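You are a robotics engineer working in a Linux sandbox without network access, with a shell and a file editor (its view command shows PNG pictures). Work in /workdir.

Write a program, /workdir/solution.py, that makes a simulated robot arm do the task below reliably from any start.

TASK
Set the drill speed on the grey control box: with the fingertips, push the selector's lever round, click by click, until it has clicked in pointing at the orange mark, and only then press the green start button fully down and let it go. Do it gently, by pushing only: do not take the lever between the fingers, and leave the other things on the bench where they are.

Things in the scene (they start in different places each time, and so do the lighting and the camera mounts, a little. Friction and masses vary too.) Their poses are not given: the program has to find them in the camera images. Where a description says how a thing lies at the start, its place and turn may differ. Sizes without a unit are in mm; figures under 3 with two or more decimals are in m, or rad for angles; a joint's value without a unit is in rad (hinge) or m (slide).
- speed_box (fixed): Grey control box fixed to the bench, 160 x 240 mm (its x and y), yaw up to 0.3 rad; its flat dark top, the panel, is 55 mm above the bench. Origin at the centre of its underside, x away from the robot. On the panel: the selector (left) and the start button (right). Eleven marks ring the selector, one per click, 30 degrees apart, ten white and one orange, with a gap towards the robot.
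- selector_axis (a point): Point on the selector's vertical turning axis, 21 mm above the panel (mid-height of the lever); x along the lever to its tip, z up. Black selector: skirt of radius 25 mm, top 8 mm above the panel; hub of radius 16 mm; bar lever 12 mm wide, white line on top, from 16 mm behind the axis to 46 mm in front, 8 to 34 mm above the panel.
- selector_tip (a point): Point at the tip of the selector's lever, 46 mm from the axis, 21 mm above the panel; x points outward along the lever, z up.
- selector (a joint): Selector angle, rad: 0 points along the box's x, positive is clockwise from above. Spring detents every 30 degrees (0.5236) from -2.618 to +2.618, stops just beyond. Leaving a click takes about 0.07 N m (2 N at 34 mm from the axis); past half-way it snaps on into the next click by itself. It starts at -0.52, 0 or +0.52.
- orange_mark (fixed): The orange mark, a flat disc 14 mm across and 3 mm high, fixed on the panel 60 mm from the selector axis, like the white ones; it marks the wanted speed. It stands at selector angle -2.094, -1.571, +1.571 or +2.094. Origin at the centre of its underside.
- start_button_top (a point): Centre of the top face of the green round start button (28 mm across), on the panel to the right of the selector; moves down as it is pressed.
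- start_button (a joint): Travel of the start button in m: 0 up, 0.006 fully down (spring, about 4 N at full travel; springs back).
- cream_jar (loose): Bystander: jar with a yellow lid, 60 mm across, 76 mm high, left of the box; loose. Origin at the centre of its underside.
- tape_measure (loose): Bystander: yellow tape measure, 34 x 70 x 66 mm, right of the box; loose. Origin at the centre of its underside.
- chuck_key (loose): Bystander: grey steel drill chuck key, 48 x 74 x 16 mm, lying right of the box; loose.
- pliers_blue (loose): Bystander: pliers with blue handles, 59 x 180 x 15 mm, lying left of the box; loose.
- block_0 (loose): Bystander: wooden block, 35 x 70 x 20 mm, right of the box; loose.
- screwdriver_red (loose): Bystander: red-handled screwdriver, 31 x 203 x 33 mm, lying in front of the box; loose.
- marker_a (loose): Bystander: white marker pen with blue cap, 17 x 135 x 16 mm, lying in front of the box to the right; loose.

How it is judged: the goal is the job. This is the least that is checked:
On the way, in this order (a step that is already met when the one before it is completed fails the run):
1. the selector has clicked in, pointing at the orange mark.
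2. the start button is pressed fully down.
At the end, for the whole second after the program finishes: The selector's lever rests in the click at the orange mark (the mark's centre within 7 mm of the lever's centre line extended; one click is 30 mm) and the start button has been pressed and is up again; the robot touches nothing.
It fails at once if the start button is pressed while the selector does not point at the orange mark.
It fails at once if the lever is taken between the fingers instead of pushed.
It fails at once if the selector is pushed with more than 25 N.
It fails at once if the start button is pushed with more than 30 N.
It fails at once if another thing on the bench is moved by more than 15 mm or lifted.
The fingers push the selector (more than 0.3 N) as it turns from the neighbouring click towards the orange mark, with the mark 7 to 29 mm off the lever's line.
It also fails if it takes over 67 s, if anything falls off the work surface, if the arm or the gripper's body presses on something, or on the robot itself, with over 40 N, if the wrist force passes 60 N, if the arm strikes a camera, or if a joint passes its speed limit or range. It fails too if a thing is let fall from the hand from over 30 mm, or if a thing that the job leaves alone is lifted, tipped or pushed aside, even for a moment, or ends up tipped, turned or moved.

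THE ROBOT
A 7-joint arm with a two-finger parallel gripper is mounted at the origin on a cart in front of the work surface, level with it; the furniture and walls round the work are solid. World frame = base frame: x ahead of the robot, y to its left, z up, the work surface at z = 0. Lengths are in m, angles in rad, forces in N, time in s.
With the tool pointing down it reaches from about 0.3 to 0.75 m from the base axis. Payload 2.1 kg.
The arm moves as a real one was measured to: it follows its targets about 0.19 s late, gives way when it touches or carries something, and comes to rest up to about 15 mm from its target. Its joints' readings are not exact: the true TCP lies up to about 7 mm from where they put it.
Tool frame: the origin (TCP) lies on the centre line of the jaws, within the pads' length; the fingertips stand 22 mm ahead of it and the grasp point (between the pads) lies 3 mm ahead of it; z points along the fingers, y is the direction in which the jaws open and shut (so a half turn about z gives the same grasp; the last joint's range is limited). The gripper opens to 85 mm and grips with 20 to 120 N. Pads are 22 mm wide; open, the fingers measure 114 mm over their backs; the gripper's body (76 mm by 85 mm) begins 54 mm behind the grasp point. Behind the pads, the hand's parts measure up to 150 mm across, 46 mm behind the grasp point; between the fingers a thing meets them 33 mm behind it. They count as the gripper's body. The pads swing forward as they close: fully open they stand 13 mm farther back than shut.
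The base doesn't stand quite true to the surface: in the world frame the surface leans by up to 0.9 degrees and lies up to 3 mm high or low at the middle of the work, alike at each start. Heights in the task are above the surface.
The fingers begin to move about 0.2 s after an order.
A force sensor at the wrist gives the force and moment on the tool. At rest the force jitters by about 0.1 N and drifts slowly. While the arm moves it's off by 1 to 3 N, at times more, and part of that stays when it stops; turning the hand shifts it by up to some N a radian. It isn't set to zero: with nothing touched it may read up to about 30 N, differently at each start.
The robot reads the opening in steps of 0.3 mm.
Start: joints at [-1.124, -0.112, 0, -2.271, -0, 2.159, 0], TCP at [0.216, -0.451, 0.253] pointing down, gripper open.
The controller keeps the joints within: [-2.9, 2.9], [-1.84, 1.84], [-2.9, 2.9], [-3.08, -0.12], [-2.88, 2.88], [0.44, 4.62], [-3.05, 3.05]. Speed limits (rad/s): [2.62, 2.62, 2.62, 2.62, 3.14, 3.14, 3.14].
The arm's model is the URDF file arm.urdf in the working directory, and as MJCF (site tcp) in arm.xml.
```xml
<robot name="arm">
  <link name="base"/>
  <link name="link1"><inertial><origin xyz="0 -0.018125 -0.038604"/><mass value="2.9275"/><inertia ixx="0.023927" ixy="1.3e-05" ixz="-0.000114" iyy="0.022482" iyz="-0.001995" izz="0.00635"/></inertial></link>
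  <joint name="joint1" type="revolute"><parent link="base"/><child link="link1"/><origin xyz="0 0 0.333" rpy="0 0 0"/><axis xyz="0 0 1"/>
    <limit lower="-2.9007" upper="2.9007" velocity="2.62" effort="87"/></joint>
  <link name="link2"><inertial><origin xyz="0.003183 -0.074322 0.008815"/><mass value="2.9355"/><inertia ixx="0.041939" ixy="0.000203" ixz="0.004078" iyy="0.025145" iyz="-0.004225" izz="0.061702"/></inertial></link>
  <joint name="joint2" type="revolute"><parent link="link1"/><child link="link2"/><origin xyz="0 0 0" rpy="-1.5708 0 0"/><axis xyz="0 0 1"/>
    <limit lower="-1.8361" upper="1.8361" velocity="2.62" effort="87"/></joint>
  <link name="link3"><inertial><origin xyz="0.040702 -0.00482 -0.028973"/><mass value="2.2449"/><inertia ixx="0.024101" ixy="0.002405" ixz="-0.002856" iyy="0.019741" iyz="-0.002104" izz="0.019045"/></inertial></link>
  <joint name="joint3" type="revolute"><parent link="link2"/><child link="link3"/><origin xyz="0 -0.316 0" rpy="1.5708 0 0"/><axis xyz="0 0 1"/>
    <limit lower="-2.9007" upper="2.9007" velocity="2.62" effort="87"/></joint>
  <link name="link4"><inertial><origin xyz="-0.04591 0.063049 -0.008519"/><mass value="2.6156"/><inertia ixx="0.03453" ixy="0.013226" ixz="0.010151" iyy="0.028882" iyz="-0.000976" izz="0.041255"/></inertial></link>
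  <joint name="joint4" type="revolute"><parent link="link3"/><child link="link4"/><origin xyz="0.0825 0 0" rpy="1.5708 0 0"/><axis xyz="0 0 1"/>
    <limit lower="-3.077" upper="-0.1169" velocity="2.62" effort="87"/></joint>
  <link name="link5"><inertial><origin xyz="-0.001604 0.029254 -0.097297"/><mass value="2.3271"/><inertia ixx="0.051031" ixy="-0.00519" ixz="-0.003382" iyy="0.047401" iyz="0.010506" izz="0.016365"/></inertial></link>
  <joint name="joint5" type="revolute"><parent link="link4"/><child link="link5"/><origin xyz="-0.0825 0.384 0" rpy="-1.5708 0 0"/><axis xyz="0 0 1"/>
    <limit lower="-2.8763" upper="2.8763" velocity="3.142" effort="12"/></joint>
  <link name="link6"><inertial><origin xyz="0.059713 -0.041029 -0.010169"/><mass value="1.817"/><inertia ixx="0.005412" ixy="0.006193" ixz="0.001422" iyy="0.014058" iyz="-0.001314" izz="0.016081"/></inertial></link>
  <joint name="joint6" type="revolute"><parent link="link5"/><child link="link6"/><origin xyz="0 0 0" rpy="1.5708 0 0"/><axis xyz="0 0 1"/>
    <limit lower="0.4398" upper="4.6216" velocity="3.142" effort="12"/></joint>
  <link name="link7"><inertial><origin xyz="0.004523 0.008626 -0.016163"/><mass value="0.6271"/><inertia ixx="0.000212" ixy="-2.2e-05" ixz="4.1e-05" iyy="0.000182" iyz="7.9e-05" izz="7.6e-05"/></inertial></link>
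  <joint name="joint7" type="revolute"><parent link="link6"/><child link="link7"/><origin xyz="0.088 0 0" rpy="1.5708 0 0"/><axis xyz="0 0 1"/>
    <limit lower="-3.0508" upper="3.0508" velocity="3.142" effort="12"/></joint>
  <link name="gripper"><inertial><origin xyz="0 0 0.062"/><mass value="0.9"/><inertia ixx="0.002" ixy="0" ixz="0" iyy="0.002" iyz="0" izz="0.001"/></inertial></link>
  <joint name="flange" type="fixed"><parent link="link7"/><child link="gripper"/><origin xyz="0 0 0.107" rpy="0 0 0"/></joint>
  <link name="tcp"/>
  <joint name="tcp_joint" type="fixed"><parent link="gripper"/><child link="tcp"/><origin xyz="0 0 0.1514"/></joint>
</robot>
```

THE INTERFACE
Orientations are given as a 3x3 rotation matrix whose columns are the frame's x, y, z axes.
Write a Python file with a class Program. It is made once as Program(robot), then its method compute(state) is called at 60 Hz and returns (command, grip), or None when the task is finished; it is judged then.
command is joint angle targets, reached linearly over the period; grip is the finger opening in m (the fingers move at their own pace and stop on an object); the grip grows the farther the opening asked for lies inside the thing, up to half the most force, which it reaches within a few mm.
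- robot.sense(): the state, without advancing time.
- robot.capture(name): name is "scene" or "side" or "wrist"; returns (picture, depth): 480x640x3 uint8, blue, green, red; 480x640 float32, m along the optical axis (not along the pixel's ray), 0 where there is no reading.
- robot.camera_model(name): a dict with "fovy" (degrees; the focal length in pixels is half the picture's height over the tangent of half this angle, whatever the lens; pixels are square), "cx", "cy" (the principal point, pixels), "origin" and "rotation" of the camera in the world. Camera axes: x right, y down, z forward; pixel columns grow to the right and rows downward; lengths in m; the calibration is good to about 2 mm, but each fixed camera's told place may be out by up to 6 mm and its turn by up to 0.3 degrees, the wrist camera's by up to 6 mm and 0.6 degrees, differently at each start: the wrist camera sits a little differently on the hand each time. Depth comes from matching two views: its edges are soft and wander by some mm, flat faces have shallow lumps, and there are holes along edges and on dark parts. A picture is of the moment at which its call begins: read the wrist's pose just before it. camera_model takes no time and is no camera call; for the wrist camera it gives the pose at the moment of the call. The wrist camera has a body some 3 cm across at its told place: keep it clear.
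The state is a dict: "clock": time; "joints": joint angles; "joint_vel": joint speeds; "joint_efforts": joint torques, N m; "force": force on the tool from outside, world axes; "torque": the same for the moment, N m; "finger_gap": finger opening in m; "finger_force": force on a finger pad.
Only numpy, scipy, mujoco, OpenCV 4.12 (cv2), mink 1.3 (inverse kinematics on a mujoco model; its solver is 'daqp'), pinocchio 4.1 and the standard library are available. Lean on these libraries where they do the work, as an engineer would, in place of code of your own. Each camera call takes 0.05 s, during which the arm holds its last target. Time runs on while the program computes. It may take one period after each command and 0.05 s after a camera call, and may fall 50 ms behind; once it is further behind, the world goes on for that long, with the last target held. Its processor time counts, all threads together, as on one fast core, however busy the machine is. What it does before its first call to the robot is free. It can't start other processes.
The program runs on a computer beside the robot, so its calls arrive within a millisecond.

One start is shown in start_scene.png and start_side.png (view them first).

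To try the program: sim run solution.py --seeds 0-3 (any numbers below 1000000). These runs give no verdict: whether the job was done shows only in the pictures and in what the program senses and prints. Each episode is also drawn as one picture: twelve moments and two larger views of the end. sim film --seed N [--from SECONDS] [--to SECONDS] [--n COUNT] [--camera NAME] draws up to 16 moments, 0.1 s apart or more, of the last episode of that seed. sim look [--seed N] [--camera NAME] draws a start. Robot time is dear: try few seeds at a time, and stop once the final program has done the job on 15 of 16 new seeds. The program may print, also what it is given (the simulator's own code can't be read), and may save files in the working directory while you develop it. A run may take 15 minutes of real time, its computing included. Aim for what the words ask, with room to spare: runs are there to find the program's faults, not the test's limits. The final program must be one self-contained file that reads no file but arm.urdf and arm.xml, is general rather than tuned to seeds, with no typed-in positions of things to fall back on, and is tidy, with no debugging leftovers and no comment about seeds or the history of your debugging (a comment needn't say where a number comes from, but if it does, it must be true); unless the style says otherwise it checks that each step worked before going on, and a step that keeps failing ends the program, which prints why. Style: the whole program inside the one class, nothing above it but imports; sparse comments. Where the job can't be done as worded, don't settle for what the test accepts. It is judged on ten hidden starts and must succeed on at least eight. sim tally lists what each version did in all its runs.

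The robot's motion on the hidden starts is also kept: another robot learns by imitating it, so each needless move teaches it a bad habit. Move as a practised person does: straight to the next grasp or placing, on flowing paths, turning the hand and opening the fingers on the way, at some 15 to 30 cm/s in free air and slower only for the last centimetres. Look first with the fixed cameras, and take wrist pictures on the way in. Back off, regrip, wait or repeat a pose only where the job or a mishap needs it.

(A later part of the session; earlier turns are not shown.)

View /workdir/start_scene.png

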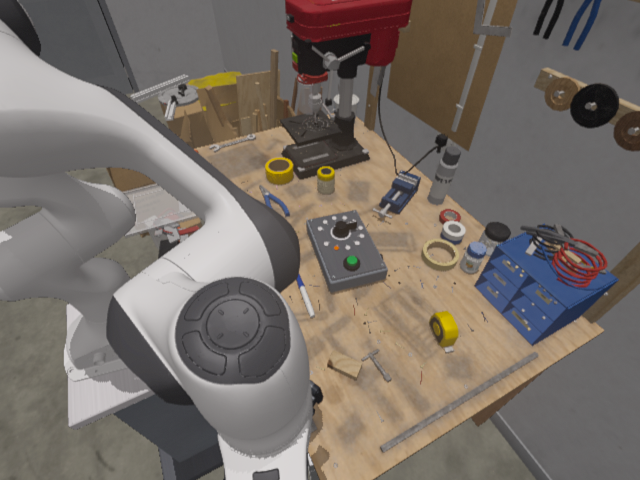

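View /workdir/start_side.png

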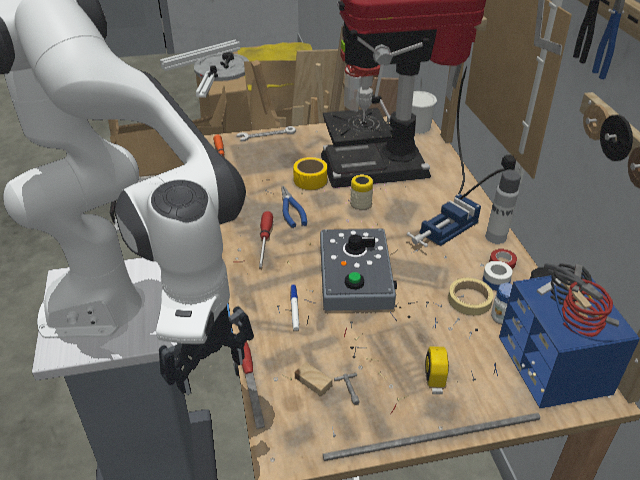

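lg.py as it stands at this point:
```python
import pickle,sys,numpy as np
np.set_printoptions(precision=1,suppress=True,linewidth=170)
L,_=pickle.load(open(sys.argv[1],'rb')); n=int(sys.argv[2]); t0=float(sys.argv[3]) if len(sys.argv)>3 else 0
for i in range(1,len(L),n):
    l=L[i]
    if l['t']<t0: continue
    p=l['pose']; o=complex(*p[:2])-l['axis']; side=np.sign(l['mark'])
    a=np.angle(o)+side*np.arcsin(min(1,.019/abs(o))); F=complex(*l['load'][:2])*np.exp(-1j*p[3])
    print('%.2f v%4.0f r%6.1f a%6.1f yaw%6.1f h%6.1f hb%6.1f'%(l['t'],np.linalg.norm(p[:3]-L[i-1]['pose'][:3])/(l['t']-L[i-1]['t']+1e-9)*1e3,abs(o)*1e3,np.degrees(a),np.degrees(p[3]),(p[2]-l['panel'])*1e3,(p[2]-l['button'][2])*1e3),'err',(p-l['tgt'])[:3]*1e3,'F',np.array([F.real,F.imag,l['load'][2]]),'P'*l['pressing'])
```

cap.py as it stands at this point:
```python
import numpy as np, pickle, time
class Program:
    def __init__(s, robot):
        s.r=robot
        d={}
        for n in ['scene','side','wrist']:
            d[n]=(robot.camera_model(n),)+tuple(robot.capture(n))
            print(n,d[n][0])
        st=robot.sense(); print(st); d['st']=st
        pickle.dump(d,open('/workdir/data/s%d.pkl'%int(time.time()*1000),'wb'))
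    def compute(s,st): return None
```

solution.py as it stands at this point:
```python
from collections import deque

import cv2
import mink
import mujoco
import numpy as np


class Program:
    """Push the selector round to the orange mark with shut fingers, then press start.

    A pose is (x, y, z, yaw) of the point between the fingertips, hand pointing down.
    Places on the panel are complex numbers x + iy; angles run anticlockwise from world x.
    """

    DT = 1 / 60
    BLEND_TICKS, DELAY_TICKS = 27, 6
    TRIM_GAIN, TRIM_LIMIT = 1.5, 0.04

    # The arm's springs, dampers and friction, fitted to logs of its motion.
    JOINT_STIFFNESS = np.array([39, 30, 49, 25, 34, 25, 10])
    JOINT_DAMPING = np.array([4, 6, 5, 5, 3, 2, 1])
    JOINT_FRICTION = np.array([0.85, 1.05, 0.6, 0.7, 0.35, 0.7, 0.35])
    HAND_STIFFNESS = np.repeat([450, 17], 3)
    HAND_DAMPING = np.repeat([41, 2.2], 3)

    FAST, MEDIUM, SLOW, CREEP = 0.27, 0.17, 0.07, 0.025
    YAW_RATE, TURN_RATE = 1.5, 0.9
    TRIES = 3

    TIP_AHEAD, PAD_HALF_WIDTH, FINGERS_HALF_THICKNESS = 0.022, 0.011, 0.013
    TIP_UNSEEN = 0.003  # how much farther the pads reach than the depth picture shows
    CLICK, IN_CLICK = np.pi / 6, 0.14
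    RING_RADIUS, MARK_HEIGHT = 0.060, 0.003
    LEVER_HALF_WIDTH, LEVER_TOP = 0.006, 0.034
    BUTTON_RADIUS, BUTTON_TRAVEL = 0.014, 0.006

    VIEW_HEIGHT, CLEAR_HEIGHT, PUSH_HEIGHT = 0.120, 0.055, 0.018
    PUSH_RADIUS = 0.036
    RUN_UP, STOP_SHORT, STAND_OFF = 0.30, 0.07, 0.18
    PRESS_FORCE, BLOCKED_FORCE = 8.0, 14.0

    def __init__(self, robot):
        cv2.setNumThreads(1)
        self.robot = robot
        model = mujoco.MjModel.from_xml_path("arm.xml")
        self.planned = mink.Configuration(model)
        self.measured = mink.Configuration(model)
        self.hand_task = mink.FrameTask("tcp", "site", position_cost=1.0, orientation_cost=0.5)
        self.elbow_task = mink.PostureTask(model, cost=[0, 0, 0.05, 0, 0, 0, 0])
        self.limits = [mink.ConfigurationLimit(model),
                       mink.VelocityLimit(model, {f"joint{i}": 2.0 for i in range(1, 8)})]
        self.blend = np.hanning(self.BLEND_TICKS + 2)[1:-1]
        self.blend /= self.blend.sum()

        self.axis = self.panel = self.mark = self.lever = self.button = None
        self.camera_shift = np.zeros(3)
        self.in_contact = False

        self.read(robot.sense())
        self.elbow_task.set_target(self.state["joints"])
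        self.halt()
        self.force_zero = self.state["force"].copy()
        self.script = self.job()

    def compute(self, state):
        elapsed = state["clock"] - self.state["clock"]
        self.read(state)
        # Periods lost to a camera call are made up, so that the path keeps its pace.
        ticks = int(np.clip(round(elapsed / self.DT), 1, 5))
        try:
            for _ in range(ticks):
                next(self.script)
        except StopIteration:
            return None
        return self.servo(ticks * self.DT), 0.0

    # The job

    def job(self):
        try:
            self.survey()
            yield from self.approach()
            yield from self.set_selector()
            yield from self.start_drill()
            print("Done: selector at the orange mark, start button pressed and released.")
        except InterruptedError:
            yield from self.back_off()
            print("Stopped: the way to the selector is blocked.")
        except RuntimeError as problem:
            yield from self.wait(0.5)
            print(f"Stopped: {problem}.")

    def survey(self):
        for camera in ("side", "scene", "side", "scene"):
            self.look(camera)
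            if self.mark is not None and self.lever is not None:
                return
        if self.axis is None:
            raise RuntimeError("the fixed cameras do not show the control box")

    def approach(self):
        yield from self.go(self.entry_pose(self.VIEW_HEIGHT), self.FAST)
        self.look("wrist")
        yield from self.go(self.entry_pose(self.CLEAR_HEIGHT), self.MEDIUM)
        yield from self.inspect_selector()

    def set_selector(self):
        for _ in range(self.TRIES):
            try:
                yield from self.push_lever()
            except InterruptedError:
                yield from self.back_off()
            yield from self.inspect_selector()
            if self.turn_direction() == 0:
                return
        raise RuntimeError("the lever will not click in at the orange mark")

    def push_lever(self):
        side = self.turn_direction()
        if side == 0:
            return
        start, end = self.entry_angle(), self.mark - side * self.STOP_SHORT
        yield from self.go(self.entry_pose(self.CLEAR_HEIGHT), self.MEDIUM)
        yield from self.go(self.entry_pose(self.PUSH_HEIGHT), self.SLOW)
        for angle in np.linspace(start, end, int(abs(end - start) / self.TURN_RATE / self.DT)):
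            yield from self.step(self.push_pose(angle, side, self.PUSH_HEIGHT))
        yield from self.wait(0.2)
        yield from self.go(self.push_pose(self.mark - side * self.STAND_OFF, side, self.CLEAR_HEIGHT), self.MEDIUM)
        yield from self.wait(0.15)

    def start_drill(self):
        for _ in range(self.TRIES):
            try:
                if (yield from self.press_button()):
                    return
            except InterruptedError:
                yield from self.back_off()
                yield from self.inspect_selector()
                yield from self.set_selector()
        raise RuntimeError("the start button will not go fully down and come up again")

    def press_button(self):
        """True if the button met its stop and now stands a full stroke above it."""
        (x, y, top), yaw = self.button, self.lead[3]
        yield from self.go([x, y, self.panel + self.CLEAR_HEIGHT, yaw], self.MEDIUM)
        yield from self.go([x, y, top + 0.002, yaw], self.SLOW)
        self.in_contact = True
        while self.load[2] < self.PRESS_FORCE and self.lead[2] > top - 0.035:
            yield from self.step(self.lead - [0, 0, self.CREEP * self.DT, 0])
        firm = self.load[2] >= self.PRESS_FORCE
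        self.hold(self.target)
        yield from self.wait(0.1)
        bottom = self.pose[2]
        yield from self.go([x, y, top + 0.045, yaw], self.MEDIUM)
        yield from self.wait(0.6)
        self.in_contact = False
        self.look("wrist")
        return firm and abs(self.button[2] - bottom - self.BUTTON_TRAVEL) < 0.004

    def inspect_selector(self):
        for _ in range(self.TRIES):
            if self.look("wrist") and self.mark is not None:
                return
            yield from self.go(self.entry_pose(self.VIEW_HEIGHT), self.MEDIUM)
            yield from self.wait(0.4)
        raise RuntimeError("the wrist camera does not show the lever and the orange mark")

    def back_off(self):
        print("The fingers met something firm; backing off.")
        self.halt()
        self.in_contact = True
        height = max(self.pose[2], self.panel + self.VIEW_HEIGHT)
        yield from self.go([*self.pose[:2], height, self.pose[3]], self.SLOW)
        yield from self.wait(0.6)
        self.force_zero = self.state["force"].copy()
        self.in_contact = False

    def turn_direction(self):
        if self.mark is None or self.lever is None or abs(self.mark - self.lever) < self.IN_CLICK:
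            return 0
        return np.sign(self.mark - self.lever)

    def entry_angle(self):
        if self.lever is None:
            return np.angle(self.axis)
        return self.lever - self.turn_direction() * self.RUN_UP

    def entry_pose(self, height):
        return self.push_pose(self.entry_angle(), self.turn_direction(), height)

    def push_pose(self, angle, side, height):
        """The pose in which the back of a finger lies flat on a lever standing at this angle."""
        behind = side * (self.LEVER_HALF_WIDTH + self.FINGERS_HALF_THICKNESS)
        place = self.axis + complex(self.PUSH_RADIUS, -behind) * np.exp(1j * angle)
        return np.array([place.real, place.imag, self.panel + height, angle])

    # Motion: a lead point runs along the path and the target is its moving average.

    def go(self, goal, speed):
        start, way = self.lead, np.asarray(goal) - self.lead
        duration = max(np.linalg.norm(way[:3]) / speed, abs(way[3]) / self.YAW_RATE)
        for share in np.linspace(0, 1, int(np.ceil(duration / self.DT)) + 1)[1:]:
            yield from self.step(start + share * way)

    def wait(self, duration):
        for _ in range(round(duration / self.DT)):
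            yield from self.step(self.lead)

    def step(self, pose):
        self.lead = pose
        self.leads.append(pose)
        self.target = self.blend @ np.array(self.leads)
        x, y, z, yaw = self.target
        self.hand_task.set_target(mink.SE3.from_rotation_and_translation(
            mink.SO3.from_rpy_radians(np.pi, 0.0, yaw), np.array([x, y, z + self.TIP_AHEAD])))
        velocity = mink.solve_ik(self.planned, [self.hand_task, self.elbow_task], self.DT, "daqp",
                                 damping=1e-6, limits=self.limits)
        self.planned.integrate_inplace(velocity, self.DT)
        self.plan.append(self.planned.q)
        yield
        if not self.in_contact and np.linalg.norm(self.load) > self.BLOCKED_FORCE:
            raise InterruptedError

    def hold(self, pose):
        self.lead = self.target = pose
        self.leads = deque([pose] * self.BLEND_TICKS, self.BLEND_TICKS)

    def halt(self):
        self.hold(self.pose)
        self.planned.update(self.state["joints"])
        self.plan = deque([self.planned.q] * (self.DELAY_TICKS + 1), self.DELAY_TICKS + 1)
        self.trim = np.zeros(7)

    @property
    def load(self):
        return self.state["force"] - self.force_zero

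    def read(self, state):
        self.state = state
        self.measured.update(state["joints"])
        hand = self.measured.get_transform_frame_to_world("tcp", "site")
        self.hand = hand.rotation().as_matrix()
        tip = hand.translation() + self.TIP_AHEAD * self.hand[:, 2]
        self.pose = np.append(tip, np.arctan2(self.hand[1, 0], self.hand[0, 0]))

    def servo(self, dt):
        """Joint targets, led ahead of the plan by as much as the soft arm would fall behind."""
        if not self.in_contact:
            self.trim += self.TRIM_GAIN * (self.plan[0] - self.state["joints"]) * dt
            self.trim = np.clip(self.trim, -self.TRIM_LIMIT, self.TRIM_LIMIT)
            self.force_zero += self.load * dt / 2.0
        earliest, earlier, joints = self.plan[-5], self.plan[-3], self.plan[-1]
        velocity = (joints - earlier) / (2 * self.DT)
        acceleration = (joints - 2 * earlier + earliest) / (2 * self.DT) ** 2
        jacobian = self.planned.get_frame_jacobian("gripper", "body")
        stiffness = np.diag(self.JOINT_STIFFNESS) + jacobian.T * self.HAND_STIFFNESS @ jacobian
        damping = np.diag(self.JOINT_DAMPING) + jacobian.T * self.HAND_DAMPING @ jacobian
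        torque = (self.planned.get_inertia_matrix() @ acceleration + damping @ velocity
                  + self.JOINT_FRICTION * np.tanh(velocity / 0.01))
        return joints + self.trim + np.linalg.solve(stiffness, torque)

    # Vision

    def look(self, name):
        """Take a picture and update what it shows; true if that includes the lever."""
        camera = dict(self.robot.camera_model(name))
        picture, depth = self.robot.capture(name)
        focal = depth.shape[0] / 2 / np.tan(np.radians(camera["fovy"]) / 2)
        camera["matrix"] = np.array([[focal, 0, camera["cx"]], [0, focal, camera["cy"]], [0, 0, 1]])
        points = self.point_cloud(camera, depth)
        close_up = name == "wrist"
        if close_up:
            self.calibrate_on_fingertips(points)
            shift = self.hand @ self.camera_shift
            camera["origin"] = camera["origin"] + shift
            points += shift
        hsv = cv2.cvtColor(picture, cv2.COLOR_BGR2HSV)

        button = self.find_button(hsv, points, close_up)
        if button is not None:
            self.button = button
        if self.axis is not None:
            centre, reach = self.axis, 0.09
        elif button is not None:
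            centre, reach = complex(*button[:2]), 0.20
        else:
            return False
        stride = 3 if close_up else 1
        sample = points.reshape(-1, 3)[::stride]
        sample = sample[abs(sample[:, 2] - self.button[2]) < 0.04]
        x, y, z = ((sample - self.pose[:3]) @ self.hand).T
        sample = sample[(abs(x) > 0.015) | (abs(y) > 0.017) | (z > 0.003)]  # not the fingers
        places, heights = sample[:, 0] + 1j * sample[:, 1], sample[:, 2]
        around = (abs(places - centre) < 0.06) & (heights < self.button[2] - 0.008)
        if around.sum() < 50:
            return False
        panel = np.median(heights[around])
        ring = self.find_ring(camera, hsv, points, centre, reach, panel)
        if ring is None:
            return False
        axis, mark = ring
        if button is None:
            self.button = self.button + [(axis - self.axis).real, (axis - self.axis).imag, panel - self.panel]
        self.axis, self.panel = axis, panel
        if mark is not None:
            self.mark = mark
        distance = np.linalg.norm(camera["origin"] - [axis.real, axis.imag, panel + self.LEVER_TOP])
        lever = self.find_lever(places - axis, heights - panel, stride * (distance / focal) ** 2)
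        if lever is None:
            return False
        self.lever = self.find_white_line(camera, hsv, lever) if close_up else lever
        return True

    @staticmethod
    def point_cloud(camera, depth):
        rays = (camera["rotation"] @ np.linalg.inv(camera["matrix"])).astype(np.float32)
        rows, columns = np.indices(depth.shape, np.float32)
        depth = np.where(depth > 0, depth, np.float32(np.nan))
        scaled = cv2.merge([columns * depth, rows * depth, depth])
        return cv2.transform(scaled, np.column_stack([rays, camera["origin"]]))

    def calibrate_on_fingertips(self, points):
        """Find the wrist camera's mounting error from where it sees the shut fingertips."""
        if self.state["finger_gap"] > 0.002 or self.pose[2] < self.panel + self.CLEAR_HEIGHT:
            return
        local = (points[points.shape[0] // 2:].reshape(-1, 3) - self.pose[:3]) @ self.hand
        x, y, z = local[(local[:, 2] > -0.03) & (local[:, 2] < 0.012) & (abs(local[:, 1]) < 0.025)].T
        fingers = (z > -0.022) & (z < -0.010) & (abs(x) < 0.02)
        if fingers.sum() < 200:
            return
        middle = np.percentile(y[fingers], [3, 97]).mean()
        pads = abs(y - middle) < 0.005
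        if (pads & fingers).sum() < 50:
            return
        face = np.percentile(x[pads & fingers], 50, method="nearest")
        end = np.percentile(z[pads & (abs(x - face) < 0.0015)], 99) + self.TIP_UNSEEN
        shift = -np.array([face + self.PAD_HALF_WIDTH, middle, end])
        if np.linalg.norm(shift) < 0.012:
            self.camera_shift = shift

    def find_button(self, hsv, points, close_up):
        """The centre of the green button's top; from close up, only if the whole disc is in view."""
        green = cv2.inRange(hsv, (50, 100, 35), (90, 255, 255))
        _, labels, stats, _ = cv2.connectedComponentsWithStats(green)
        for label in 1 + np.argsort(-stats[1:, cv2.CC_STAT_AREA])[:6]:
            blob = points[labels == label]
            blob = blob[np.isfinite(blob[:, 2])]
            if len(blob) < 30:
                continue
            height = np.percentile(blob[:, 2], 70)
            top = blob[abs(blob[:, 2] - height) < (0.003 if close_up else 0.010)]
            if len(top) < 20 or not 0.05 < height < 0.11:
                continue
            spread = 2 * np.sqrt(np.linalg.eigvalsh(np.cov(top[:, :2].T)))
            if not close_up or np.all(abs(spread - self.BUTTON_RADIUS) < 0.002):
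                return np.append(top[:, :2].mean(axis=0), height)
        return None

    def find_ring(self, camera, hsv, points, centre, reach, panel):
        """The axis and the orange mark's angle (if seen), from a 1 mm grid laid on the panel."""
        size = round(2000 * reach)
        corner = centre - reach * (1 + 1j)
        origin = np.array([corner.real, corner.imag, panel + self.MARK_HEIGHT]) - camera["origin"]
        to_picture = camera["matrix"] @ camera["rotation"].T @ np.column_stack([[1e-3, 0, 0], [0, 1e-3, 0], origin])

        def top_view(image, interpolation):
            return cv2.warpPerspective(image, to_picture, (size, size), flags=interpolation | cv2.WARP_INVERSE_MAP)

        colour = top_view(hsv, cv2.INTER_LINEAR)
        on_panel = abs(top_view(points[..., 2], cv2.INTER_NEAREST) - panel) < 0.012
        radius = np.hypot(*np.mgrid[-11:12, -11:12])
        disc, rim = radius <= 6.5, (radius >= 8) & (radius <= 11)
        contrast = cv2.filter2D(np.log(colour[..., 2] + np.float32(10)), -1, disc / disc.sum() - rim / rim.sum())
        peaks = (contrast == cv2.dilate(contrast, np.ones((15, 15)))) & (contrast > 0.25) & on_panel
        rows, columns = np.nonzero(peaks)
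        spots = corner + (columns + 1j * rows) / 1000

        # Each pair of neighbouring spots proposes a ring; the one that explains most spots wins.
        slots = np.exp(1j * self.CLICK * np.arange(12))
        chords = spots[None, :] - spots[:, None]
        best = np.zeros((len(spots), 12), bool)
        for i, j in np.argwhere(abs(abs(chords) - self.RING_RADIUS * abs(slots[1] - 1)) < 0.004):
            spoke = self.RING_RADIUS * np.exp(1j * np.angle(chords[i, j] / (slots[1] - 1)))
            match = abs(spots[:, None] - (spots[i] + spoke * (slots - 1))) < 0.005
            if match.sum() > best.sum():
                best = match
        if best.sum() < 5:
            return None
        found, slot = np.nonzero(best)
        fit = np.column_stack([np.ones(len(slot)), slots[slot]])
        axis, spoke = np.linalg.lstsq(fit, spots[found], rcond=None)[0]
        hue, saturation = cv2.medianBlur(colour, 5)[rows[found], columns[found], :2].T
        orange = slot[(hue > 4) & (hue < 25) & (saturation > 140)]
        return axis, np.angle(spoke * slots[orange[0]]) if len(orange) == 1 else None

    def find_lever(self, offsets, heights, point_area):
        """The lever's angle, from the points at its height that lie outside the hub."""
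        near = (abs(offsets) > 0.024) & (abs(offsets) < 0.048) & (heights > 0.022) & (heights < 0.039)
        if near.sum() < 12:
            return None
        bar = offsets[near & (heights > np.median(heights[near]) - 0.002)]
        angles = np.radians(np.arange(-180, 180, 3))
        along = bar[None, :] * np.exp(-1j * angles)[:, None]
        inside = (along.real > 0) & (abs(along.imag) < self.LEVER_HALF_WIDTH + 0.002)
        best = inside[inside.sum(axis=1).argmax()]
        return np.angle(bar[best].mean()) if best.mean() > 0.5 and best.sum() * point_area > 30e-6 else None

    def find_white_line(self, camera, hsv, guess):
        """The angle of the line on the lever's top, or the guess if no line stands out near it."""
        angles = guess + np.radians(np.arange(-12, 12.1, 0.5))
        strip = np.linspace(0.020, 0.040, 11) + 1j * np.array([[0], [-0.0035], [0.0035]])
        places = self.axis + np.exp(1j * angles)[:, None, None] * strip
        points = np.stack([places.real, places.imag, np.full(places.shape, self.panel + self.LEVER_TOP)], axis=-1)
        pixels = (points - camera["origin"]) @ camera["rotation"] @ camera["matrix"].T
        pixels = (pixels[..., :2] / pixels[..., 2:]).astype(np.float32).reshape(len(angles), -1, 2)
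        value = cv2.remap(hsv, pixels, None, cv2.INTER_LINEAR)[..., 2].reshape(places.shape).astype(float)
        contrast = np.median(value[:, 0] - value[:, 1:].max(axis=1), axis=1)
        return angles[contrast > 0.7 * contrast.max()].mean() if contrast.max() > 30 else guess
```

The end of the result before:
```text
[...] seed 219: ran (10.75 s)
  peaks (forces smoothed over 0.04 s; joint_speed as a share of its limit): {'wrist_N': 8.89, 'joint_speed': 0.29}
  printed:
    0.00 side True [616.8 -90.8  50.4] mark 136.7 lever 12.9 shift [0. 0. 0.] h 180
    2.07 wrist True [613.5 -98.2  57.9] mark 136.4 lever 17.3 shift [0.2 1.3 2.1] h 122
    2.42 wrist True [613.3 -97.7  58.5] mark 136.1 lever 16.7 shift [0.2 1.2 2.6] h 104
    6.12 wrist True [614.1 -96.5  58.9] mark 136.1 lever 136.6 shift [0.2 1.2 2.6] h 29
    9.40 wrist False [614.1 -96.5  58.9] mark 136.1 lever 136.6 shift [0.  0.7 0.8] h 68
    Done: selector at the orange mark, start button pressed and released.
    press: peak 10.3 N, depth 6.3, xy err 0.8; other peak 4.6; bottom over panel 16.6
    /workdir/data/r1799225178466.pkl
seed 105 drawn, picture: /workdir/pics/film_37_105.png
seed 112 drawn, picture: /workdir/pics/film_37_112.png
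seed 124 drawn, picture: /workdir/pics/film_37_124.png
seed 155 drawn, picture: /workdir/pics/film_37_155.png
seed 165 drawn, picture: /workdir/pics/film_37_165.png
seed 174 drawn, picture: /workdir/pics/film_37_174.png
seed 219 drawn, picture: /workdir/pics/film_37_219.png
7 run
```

```bash
cd /workdir; python lg.py data/r1799225179709.pkl 6 | cut -c1-120; sim film --seed 155 --from 5 --to 7.5 --n 6 --camera side
```

View /workdir/pics/film_37_165.png

```text
0.07 v   0 r 657.6 a-118.6 yaw -64.4 h 174.3 hb 157.1 err [0. 0. 0.] F [-0.  0. -0.] 
0.17 v  18 r 657.3 a-118.6 yaw -64.4 h 174.0 hb 156.8 err [-0.1  0.3 -0.3] F [ 0.4 -0.7  0.5] 
0.27 v  90 r 652.2 a-118.7 yaw -63.5 h 172.1 hb 154.8 err [ 0.4  2.7 -2. ] F [ 0.7 -1.1 -0. ] 
0.37 v 208 r 636.6 a-118.7 yaw -60.5 h 169.2 hb 152.0 err [ 2.4  6.2 -4. ] F [ 0.6 -1.3  0.1] 
0.47 v 282 r 610.9 a-118.8 yaw -55.8 h 166.6 hb 149.4 err [ 4.7  9.4 -4.9] F [ 1.1  0.4 -0.6] 
0.57 v 280 r 582.4 a-118.9 yaw -50.5 h 164.9 hb 147.7 err [ 6.2 11.1 -4.4] F [ 0.8  0.8 -0.5] 
0.67 v 265 r 555.3 a-119.1 yaw -45.3 h 163.9 hb 146.7 err [ 6.4 11.3 -3.4] F [ 0.4  0.7 -0.4] 
0.77 v 258 r 529.3 a-119.4 yaw -40.2 h 162.8 hb 145.6 err [ 5.7 10.8 -2.4] F [-0.4 -0.7  0.4] 
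0.87 v 257 r 503.7 a-119.6 yaw -35.2 h 161.4 hb 144.2 err [ 4.8 10.  -1.7] F [ 0.7 -0.4 -0.1] 
0.97 v 260 r 477.8 a-119.9 yaw -30.2 h 159.6 hb 142.4 err [ 4.1  9.3 -1.4] F [ 0.3 -1.5 -1.1] 
1.07 v 263 r 451.7 a-120.2 yaw -25.1 h 157.7 hb 140.4 err [ 3.8  8.7 -1.2] F [ 0.4 -0.9  1.2] 
1.17 v 265 r 425.3 a-120.5 yaw -20.1 h 155.6 hb 138.4 err [ 3.6  8.4 -1.2] F [-0.  -0.3  0.9] 
1.27 v 266 r 398.8 a-120.8 yaw -15.0 h 153.6 hb 136.3 err [ 3.7  8.1 -1.1] F [ 0.5 -0.6 -0.5] 
1.37 v 267 r 372.2 a-121.2 yaw  -9.9 h 151.5 hb 134.3 err [ 3.7  7.9 -1. ] F [-0.1  0.3  1.4] 
1.47 v 267 r 345.6 a-121.7 yaw  -4.9 h 149.5 hb 132.3 err [ 3.8  7.6 -1. ] F [ 0.8 -0.2 -0.6] 
1.57 v 268 r 318.9 a-122.1 yaw   0.2 h 147.2 hb 130.0 err [ 4.1  7.4 -1.1] F [ 0.6  0.2 -0.4] 
1.67 v 269 r 292.2 a-122.8 yaw   5.3 h 144.6 hb 127.4 err [ 4.1  7.3 -1.7] F [-0.1 -0.8 -0.7] 
1.77 v 268 r 265.5 a-123.5 yaw  10.4 h 142.3 hb 125.1 err [ 4.3  7.2 -1.8] F [-0.6 -0.5  0.2] 
1.87 v 269 r 238.7 a-124.4 yaw  15.5 h 140.4 hb 123.1 err [ 4.6  7.1 -1.7] F [0.5 0.5 0.2] 
1.97 v 269 r 211.9 a-125.5 yaw  20.6 h 138.5 hb 121.3 err [ 4.8  7.1 -1.4] F [-0.7 -0.7 -0.4] 
2.07 v 269 r 185.1 a-126.9 yaw  25.6 h 136.8 hb 119.6 err [ 4.9  7.1 -1.1] F [ 0.3  0.2 -0.7] 
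2.17 v 269 r 158.4 a-128.9 yaw  30.7 h 135.0 hb 117.8 err [ 5.   7.2 -0.7] F [ 0.7  0.5 -0.2] 
2.27 v 268 r 131.8 a-131.8 yaw  35.8 h 133.3 hb 116.1 err [ 4.9  7.2 -0.4] F [ 0.9 -0.5 -0.2] 
2.37 v 268 r 105.4 a-136.0 yaw  40.9 h 131.5 hb 114.2 err [ 4.9  7.3 -0.1] F [ 0.7  0.3 -0.3] 
2.47 v 268 r  79.2 a-143.1 yaw  46.0 h 129.6 hb 112.4 err [4.7 7.3 0.1] F [ 0.1  0.  -0.1] 
2.57 v 271 r  53.6 a-157.1 yaw  51.1 h 127.7 hb 110.5 err [4.8 7.4 0.4] F [-0.4 -0.1  1. ] 
2.72 v 238 r  21.6 a 104.7 yaw  58.3 h 121.7 hb 100.0 err [4.6 6.7 0.3] F [1.7 1.1 0.3] 
2.82 v 219 r  27.8 a  70.8 yaw  62.9 h 118.4 hb  96.7 err [ 3.5  4.  -0.2] F [ 1.  -0.1  0.8] 
2.92 v 155 r  40.4 a  68.5 yaw  66.1 h 110.8 hb  89.0 err [ 2.2  2.3 -1.5] F [ 1.4 -0.8  1.3] 
3.07 v 175 r  44.1 a  69.6 yaw  67.2 h  88.0 hb  66.3 err [-0.1 -0.3 -4.9] F [ 1.1 -0.1 -0. ] 
3.17 v 151 r  41.6 a  69.5 yaw  66.9 h  72.1 hb  50.3 err [-0.9 -1.5 -5. ] F [ 0.1 -0.7 -0.6] 
3.27 v 111 r  40.1 a  66.5 yaw  65.2 h  59.2 hb  37.5 err [-0.3 -1.6 -4.4] F [-0.2  0.  -0.7] 
3.37 v  70 r  39.6 a  63.6 yaw  62.8 h  50.7 hb  29.0 err [-0.1 -1.2 -3.7] F [-0.3 -0.3 -0.4] 
3.47 v  59 r  40.0 a  62.0 yaw  61.7 h  44.8 hb  23.0 err [-0.2 -0.7 -3.1] F [-0.2 -0.2 -0.2] 
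3.57 v  63 r  40.2 a  61.3 yaw  61.6 h  38.7 hb  17.0 err [ 0.1 -0.5 -2.4] F [-0.1 -0.2 -0.4] 
3.67 v  67 r  40.3 a  61.0 yaw  61.6 h  32.1 hb  10.4 err [ 0.4 -0.4 -2. ] F [ 0.1 -0.5 -0. ] 
3.77 v  63 r  40.4 a  60.7 yaw  61.5 h  25.6 hb   3.8 err [ 0.6 -0.3 -1.8] F [ 0.3 -0.5 -0.2] 
3.87 v  43 r  40.6 a  60.1 yaw  60.4 h  20.3 hb  -1.4 err [ 0.6 -0.2 -1.4] F [ 0.3 -0.  -0.5] 
3.97 v  32 r  40.9 a  57.5 yaw  57.1 h  18.1 hb  -3.7 err [ 0.7  0.2 -0.7] F [ 0.  -0.5 -0.3] 
4.07 v  42 r  41.2 a  52.3 yaw  52.1 h  18.2 hb  -3.5 err [1.5 0.4 0.2] F [0.3 0.2 0.5] 
4.17 v  33 r  41.2 a  46.9 yaw  46.8 h  18.7 hb  -3.0 err [1.8 0.2 0.7] F [0.2 2.4 0.7] 
4.27 v  16 r  41.9 a  44.9 yaw  41.7 h  18.6 hb  -3.1 err [0.1 1.3 0.6] F [-1.1  1.7  0.9] 
4.37 v  28 r  42.3 a  42.2 yaw  36.5 h  18.7 hb  -3.0 err [-1.2  2.3  0.7] F [-1.1  1.3  0.4] 
4.47 v  43 r  42.3 a  37.2 yaw  31.4 h  18.7 hb  -3.0 err [-1.1  2.5  0.7] F [-0.9  0.9  0. ] 
4.57 v  56 r  41.7 a  29.9 yaw  26.1 h  18.7 hb  -3.0 err [-0.1  1.4  0.7] F [-0.3 -0.3  0.5] 
4.67 v  61 r  41.0 a  21.1 yaw  20.9 h  18.6 hb  -3.1 err [ 1.2 -0.5  0.6] F [-0.4  0.3  0.2] 
4.77 v  30 r  40.7 a  14.3 yaw  15.6 h  18.5 hb  -3.2 err [ 1.6 -1.6  0.5] F [-0.4  1.5  0.7] 
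4.87 v  20 r  41.0 a  11.7 yaw  10.5 h  18.6 hb  -3.2 err [ 0.7 -0.2  0.6] F [-0.5  1.8  0.1] 
4.97 v  30 r  41.4 a   8.6 yaw   5.3 h  18.6 hb  -3.1 err [0.3 1.  0.6] F [-0.7  1.   0.4] 
5.07 v  46 r  41.3 a   3.1 yaw   0.1 h  18.5 hb  -3.2 err [0.4 0.8 0.5] F [-0.8  0.2 -0.1] 
5.17 v  57 r  41.0 a  -4.4 yaw  -5.1 h  18.3 hb  -3.4 err [ 0.7 -0.7  0.3] F [ 0.5 -0.9  0.1] 
5.27 v  56 r  40.8 a -12.6 yaw -10.4 h  18.2 hb  -3.5 err [ 1.1 -2.7  0.2] F [-1.6  1.5 -0.3] 
5.37 v  17 r  40.9 a -16.4 yaw -15.6 h  18.2 hb  -3.5 err [ 0.7 -1.8  0.2] F [ 0.6  1.8 -0.5] 
5.47 v  26 r  41.2 a -19.0 yaw -20.7 h  18.2 hb  -3.5 err [ 0.6 -0.2  0.2] F [ 1.2  2.6 -1.4] 
5.57 v  39 r  41.4 a -23.6 yaw -25.9 h  18.1 hb  -3.6 err [0.8 0.1 0.1] F [-0.1  0.7  0. ] 
5.67 v  46 r  41.6 a -29.3 yaw -31.1 h  17.7 hb  -4.0 err [ 1.  -0.4 -0.3] F [-0.  -0.4 -0.2] 
5.77 v  55 r  41.7 a -36.3 yaw -36.4 h  17.2 hb  -4.5 err [ 0.8 -1.8 -0.8] F [ 1.1 -0.4 -0.1] 
5.87 v  48 r  41.9 a -43.4 yaw -41.6 h  16.7 hb  -5.0 err [ 0.5 -3.4 -1.3] F [-1.4  1.9  0.3] 
5.97 v  13 r  42.3 a -45.7 yaw -46.8 h  16.9 hb  -4.9 err [ 1.3 -1.8 -1.1] F [ 0.7  2.3 -1.1] 
6.07 v  28 r  43.0 a -47.9 yaw -52.0 h  16.8 hb  -4.9 err [ 2.4 -0.4 -1.2] F [ 0.5  0.8 -0.3] 
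6.17 v  44 r  43.0 a -52.9 yaw -57.2 h  16.7 hb  -5.0 err [ 2.5 -0.5 -1.3] F [ 0.   0.7 -0.1] 
6.27 v  54 r  42.5 a -60.0 yaw -62.4 h  16.6 hb  -5.1 err [ 1.4 -1.4 -1.4] F [ 0.5 -0.2 -0.1] 
6.37 v  50 r  41.9 a -67.6 yaw -67.2 h  16.6 hb  -5.1 err [-0.3 -2.4 -1.4] F [ 1.2 -0.3  0.8] 
6.47 v  25 r  41.5 a -72.7 yaw -70.1 h  17.0 hb  -4.7 err [-1.4 -2.6 -1. ] F [ 0.5 -0.1 -0.3] 
6.57 v  30 r  41.5 a -73.0 yaw -70.8 h  18.8 hb  -3.0 err [-0.9 -2.   0. ] F [ 0.4  0.5 -0.8] 
6.67 v  93 r  41.3 a -72.4 yaw -69.5 h  25.1 hb   3.3 err [-0.9 -1.8  1.6] F [ 0.5 -0.2 -1.5] 
6.82 v 140 r  40.7 a -69.1 yaw -66.2 h  45.6 hb  23.9 err [-0.6 -0.6  4.1] F [-0.1 -0.3  0.2] 
6.92 v  69 r  40.8 a -67.2 yaw -64.9 h  55.9 hb  34.1 err [-0.4 -0.3  4.4] F [ 0.1 -0.3  0.8] 
7.02 v  74 r  43.1 a -70.4 yaw -64.5 h  58.3 hb  36.6 err [-0.9 -1.7  3. ] F [-0.6  0.6  0.6] 
7.12 v 149 r  50.6 a -77.6 yaw -64.6 h  56.8 hb  35.0 err [-1.8 -4.   1.1] F [-0.7  0.5  0.5] 
7.22 v 180 r  64.2 a -83.2 yaw -64.7 h  55.0 hb  33.3 err [-2.2 -6.2 -0.5] F [ 0.9 -0.7 -0. ] 
7.32 v 173 r  79.9 a -86.3 yaw -64.8 h  54.1 hb  32.4 err [-2.  -7.4 -1.3] F [-0.2  0.1 -0.3] 
7.42 v 161 r  95.4 a -88.2 yaw -64.8 h  53.8 hb  32.1 err [-1.7 -7.5 -1.4] F [ 0.6 -1.2  0.2] 
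7.52 v 123 r 108.8 a -89.4 yaw -64.8 h  53.2 hb  31.5 err [-1.3 -6.3 -1.4] F [ 1.5 -0.7  0.3] 
7.62 v  63 r 116.4 a -89.9 yaw -64.8 h  50.3 hb  28.6 err [-0.7 -3.8 -1.7] F [ 1.4 -0.5  0.5] 
7.72 v  65 r 117.6 a -90.1 yaw -64.8 h  44.7 hb  22.9 err [-0.5 -1.  -2. ] F [ 0.8 -0.3  0.3] P
7.82 v  71 r 117.4 a -90.1 yaw -64.8 h  37.7 hb  16.0 err [-0.5 -0.5 -2.3] F [ 0.2 -0.3 -0. ] P
7.92 v  66 r 117.4 a -90.1 yaw -64.8 h  30.8 hb   9.1 err [-0.5 -0.5 -2.3] F [ 0.4 -0.2  0.3] P
8.02 v  49 r 117.4 a -90.1 yaw -64.8 h  25.0 hb   3.3 err [-0.5 -0.4 -1.9] F [ 0.7 -0.2 -0.3] P
8.12 v  22 r 117.4 a -90.0 yaw -64.8 h  21.6 hb  -0.1 err [-0.4 -0.4 -0.9] F [-0.5 -0.7  1.6] P
8.22 v   6 r 117.4 a -90.1 yaw -64.8 h  20.5 hb  -1.2 err [-0.4 -0.4  0.9] F [-1.  -1.1  2.2] P
8.32 v   9 r 117.4 a -90.0 yaw -64.8 h  19.8 hb  -1.9 err [-0.4 -0.4  2.7] F [-1.2 -1.4  2.7] P
8.42 v  15 r 117.4 a -90.0 yaw -64.8 h  18.5 hb  -3.2 err [-0.4 -0.4  4. ] F [-1.1 -1.6  3.5] P
8.52 v   1 r 117.4 a -90.0 yaw -64.8 h  17.2 hb  -4.5 err [-0.3 -0.4  5.2] F [-2.5 -4.9 11.3] P
8.62 v   8 r 117.4 a -90.0 yaw -64.8 h  17.5 hb  -4.2 err [-0.2 -0.4  8. ] F [-1.8 -3.4  3.9] P
8.72 v   0 r 117.4 a -90.0 yaw -64.8 h  17.5 hb  -4.3 err [-0.4 -0.4  7.9] F [-0.8 -1.3  4.1] P
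8.82 v  11 r 117.4 a -90.0 yaw -64.8 h  17.9 hb  -3.8 err [-0.3 -0.4  7.9] F [-0.8 -1.6  2.9] P
8.92 v  64 r 117.4 a -90.0 yaw -64.8 h  21.8 hb   0.1 err [-0.3 -0.4  7.8] F [ 0.4 -0.6  0.4] P
9.02 v 120 r 117.4 a -90.1 yaw -64.8 h  31.5 hb   9.8 err [-0.4 -0.4  7.2] F [ 0.1 -0.1 -0.6] P
9.12 v 147 r 117.4 a -90.0 yaw -64.8 h  45.6 hb  23.9 err [-0.2 -0.4  6.1] F [ 1.4 -1.2  0.8] P
9.22 v 115 r 117.5 a -89.8 yaw -64.8 h  59.0 hb  37.3 err [ 0.2 -0.4  4.9] F [0.4 0.1 0.8] P
9.32 v  45 r 117.5 a -89.7 yaw -64.8 h  66.5 hb  44.8 err [ 0.4 -0.4  3.1] F [ 0.1 -0.2  0.6] P
9.42 v   0 r 117.5 a -89.7 yaw -64.8 h  67.7 hb  46.0 err [ 0.3 -0.4  1.3] F [ 0.1  0.1 -0.4] P
9.52 v   0 r 117.5 a -89.8 yaw -64.8 h  67.7 hb  46.0 err [ 0.2 -0.4  1. ] F [ 0.1 -0.  -0.3] P
picture: /workdir/pics/part_1_155.png
```

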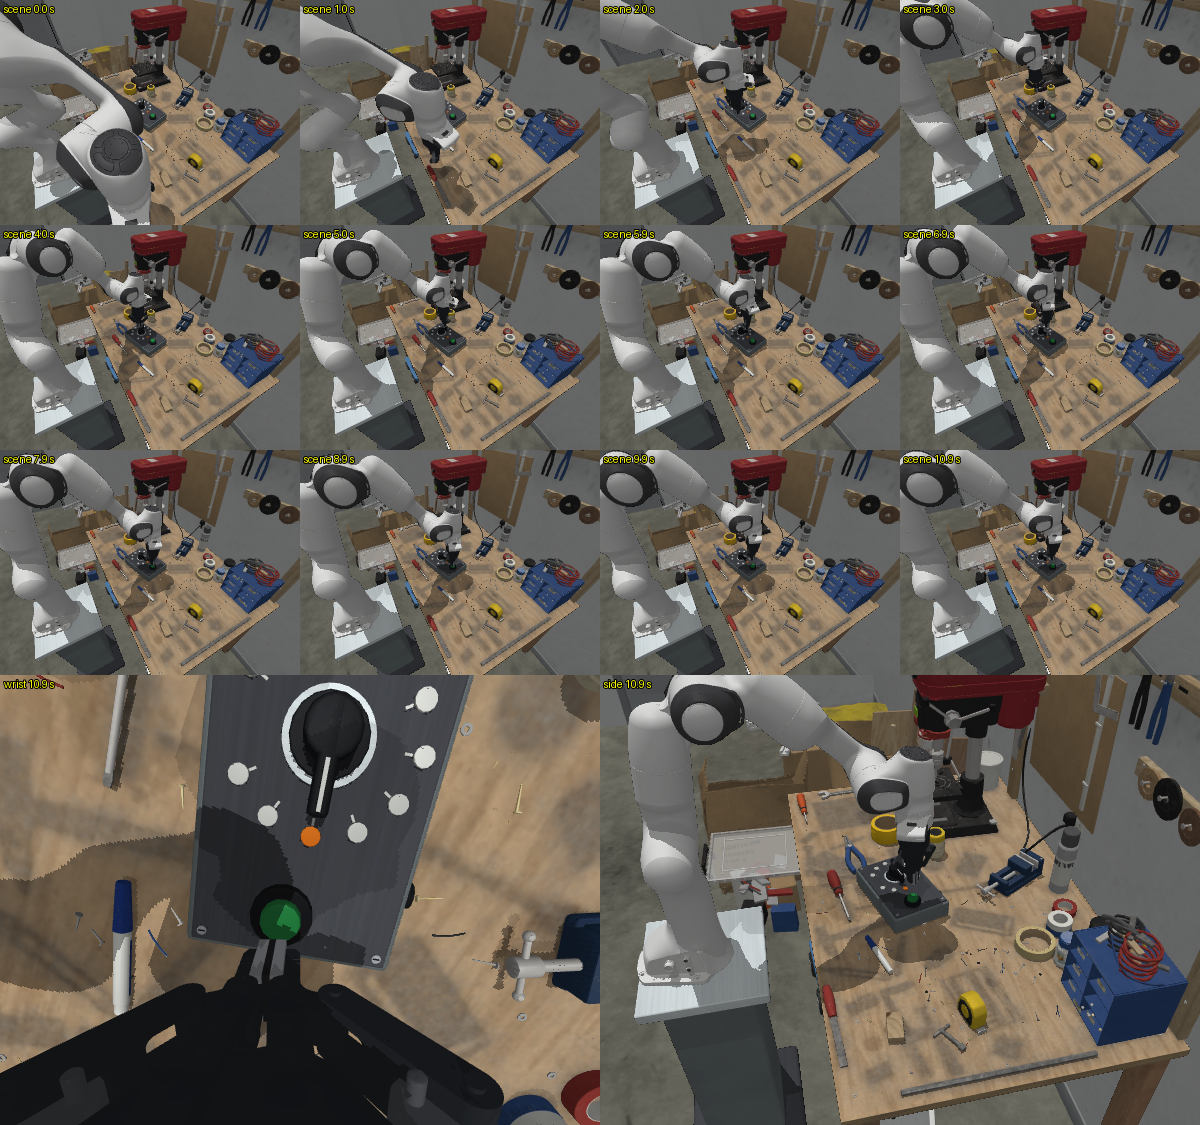

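```bash
cd /workdir; python - <<'E'
s=open('solution.py').read()
def rep(a,b):
    global s
    assert a in s,a
    s=s.replace(a,b)
rep("""        self.hold(self.target)
        yield from self.wait(0.1)
""","        yield from self.wait(0.1)\n")
rep("= 8.0, 14.0","= 7.0, 14.0")
rep("top + 0.045","top + 0.05")
rep("(hue < 25)","(hue < 32)")
rep('''    def hold(self, pose):
        self.lead = self.target = pose
        self.leads = deque([pose] * self.BLEND_TICKS, self.BLEND_TICKS)

    def halt(self):
        self.hold(self.pose)
''','''    def halt(self):
        self.lead = self.pose
        self.leads = deque([self.pose] * self.BLEND_TICKS, self.BLEND_TICKS)
''')
rep('''        self.target = self.blend @ np.array(self.leads)
        x, y, z, yaw = self.target
''','''        x, y, z, yaw = self.blend @ np.array(self.leads)
''')
a=s.index("    def look("); b=s.index("    def calibrate_on")
s=s[:a]+'''    def look(self, name):
        """Take a picture and update what it shows; true if that includes the lever."""
        close_up = name == "wrist"
        camera, hsv, points = self.take_picture(name)
        button = self.find_button(hsv, points, close_up)
        if button is not None:
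            self.button = button
        if self.button is None:
            return False
        centre, reach = (complex(*self.button[:2]), 0.20) if self.axis is None else (self.axis, 0.09)

        stride = 3 if close_up else 1
        sample = points.reshape(-1, 3)[::stride]
        sample = sample[abs(sample[:, 2] - self.button[2]) < 0.04]
        x, y, z = ((sample - self.pose[:3]) @ self.hand).T
        sample = sample[(abs(x) > 0.015) | (abs(y) > 0.017) | (z > 0.003)]  # not the fingers
        places, heights = sample[:, 0] + 1j * sample[:, 1], sample[:, 2]
        around = (abs(places - centre) < 0.06) & (heights < self.button[2] - 0.008)
        if around.sum() < 50:
            return False
        panel = np.median(heights[around])

        ring = self.find_ring(camera, hsv, points, centre, reach, panel)
        if ring is None:
            return False
        axis, mark = ring
        if button is None and self.axis is not None:
            moved = axis - self.axis
            self.button = self.button + [moved.real, moved.imag, panel - self.panel]
        self.axis, self.panel = axis, panel
        if mark is not None:
            self.mark = mark

        distance = np.linalg.norm(camera["origin"] - [axis.real, axis.imag, panel + self.LEVER_TOP])
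        lever = self.find_lever(places - axis, heights - panel, stride * (distance / camera["matrix"][0, 0]) ** 2)
        if lever is None:
            return False
        self.lever = self.find_white_line(camera, hsv, lever) if close_up else lever
        return True

    def take_picture(self, name):
        """The camera's model, its picture as HSV and each pixel's place in the world (NaN if unknown)."""
        camera = dict(self.robot.camera_model(name))
        picture, depth = self.robot.capture(name)
        focal = depth.shape[0] / 2 / np.tan(np.radians(camera["fovy"]) / 2)
        camera["matrix"] = np.array([[focal, 0, camera["cx"]], [0, focal, camera["cy"]], [0, 0, 1]])
        rows, columns = np.indices(depth.shape, np.float32)
        depth = np.where(depth > 0, depth, np.float32(np.nan))
        to_world = np.column_stack([camera["rotation"] @ np.linalg.inv(camera["matrix"]), camera["origin"]])
        points = cv2.transform(cv2.merge([columns * depth, rows * depth, depth]), to_world)
        if name == "wrist":
            self.calibrate_on_fingertips(points)
            shift = self.hand @ self.camera_shift
            camera["origin"] = camera["origin"] + shift
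            points += shift
        return camera, cv2.cvtColor(picture, cv2.COLOR_BGR2HSV), points

'''+s[b:]
rep('''        return np.angle(bar[best].mean()) if best.mean() > 0.5 and best.sum() * point_area > 30e-6 else None
''','''        if best.mean() < 0.5 or best.sum() * point_area < 30e-6:
            return None
        return np.angle(bar[best].mean())
''')
open('solution.py','w').write(s)
s=open('mkdbg.sh').read()
s=s.replace("s.target","(s.blend@np.array(s.leads))")
s=s.replace("    def compute(s,st):","    def find_button(s,*a):\n        b=super().find_button(*a); s.seen=b is not None; return b\n    def compute(s,st):")
s=s.replace("                print('press","                print('stroke %.1f seen %s, at stop %.2f s'%((s.button[2]-k['pose'][2])*1e3,s.seen,sum(l['load'][2]>6 for l in P)/60))\n                print('press")
open('mkdbg.sh','w').write(s)
E
sh mkdbg.sh
(sed 's/^class Program(Base)/class D(Base)/' dbg.py; cat <<'E'
class Program(D):
    n=0
    def survey(s):
        super().survey(); s.mark=None; s.lever=None
    def push_lever(s):
        s.n+=1
        if s.n==1:   # land on top of the lever
            s.RUN_UP=-0.5
        elif s.n==2: # stop one click short
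            s.RUN_UP=.3; s.STOP_SHORT=s.STAND_OFF=.6
        else: s.STOP_SHORT,s.STAND_OFF=.07,.18
        yield from super().push_lever()
E
) > fault.py; sim run fault.py --seeds 30-31 | sed 's/btn.*shift/shift/'; sim run dbg.py --seeds 32-35 | grep -v ' wrist \| side \| scene '
```

```text
seed 30: ran (14.97 s)
  peaks (forces smoothed over 0.04 s; joint_speed as a share of its limit): {'wrist_N': 16.7, 'joint_speed': 0.44}
  printed:
    0.00 side True [480.2  70.1  50.6] mark None lever 31.4 shift [0. 0. 0.] h 180
    0.00 scene True [483.1  66.2  52.4] mark None lever 33.4 shift [0. 0. 0.] h 178
    0.00 side True [479.5  66.4  53.6] mark 93.7 lever 35.8 shift [0. 0. 0.] h 177
    2.33 wrist True [478.6  57.9  58.9] mark 93.5 lever 34.1 shift [-4.1  0.8 -3.4] h 123
    2.72 wrist True [478.8  55.7  58.9] mark 93.1 lever 34.7 shift [-4.1  0.5 -1.7] h 103
    The fingers met something firm; backing off.
    5.72 wrist True [480.   55.5  60.2] mark 93.1 lever 35.5 shift [-4.1  0.4 -2.9] h 115
    8.15 wrist True [479.8  58.4  60.1] mark 93.3 lever 64.3 shift [-4.1  0.4 -2.9] h 31
    10.23 wrist True [480.3  58.3  60.2] mark 93.3 lever 94.5 shift [-4.1  0.4 -2.9] h 31
    13.62 wrist False [480.3  58.3  60.2] mark 93.3 lever 94.5 shift [-4.   0.8 -2.4] h 74
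    Done: selector at the orange mark, start button pressed and released.
    stroke 5.8 seen True, at stop 0.43 s
    press: peak 22.9 N, depth 9.2, xy err 0.2; other peak 12.5; bottom over panel 14.0
    /workdir/data/r1799225264761.pkl
seed 31: ran (16.05 s)
  peaks (forces smoothed over 0.04 s; joint_speed as a share of its limit): {'wrist_N': 14.17, 'joint_speed': 0.45}
  printed:
    0.00 side True [628.8 -46.8  54.1] mark 119.0 lever 2.8 shift [0. 0. 0.] h 176
    2.25 wrist True [636.2 -47.8  57.7] mark 118.4 lever -1.6 shift [2.1 4.3 1.1] h 125
    2.65 wrist True [636.1 -47.7  59.3] mark 118.4 lever -1.3 shift [1.9 4.1 0.2] h 100
    The fingers met something firm; backing off.
    5.63 wrist True [635.4 -48.3  58.3] mark 118.5 lever -1.0 shift [2.1 4.7 1.5] h 116
    9.27 wrist True [636.5 -47.9  58.9] mark 118.6 lever 89.0 shift [2.1 4.7 1.5] h 29
    11.35 wrist True [636.4 -47.8  58.9] mark 118.6 lever 118.3 shift [2.1 4.7 1.5] h 31
    14.70 wrist False [636.4 -47.8  58.9] mark 118.6 lever 118.3 shift [ 1.8  4.4 -0.3] h 72
    Done: selector at the orange mark, start button pressed and released.
    stroke 5.4 seen True, at stop 0.45 s
    press: peak 20.1 N, depth 5.3, xy err 0.5; other peak 13.4; bottom over panel 16.7
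    /workdir/data/r1799225262424.pkl
seed 30 drawn, picture: /workdir/pics/film_39_30.png
seed 31 drawn, picture: /workdir/pics/film_39_31.png
2 run
seed 32: ran (10.68 s)
  peaks (forces smoothed over 0.04 s; joint_speed as a share of its limit): {'wrist_N': 10.92, 'joint_speed': 0.28}
  printed:
    Done: selector at the orange mark, start button pressed and released.
    stroke 5.7 seen True, at stop 0.32 s
    press: peak 12.3 N, depth 6.7, xy err 0.2; other peak 3.2; bottom over panel 16.1
    /workdir/data/r1799225293187.pkl
seed 33: ran (12.07 s)
  peaks (forces smoothed over 0.04 s; joint_speed as a share of its limit): {'wrist_N': 10.07, 'joint_speed': 0.29}
  printed:
    Done: selector at the orange mark, start button pressed and released.
    stroke 4.1 seen True, at stop 0.32 s
    press: peak 11.8 N, depth 7.7, xy err 0.3; other peak 3.3; bottom over panel 14.8
    /workdir/data/r1799225294460.pkl
seed 34: ran (9.77 s)
  peaks (forces smoothed over 0.04 s; joint_speed as a share of its limit): {'wrist_N': 10.99, 'joint_speed': 0.28}
  printed:
    Done: selector at the orange mark, start button pressed and released.
    stroke 5.2 seen True, at stop 0.32 s
    press: peak 12.1 N, depth 4.6, xy err 0.5; other peak 4.7; bottom over panel 17.2
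    /workdir/data/r1799225289969.pkl
seed 35: ran (10.52 s)
  peaks (forces smoothed over 0.04 s; joint_speed as a share of its limit): {'wrist_N': 10.0, 'joint_speed': 0.28}
  printed:
    Done: selector at the orange mark, start button pressed and released.
    stroke 6.0 seen True, at stop 0.30 s
    press: peak 11.5 N, depth 7.1, xy err 0.6; other peak 3.1; bottom over panel 16.1
    /workdir/data/r1799225291259.pkl
seed 32 drawn, picture: /workdir/pics/film_43_32.png
seed 33 drawn, picture: /workdir/pics/film_43_33.png
seed 34 drawn, picture: /workdir/pics/film_43_34.png
seed 35 drawn, picture: /workdir/pics/film_43_35.png
4 run
```

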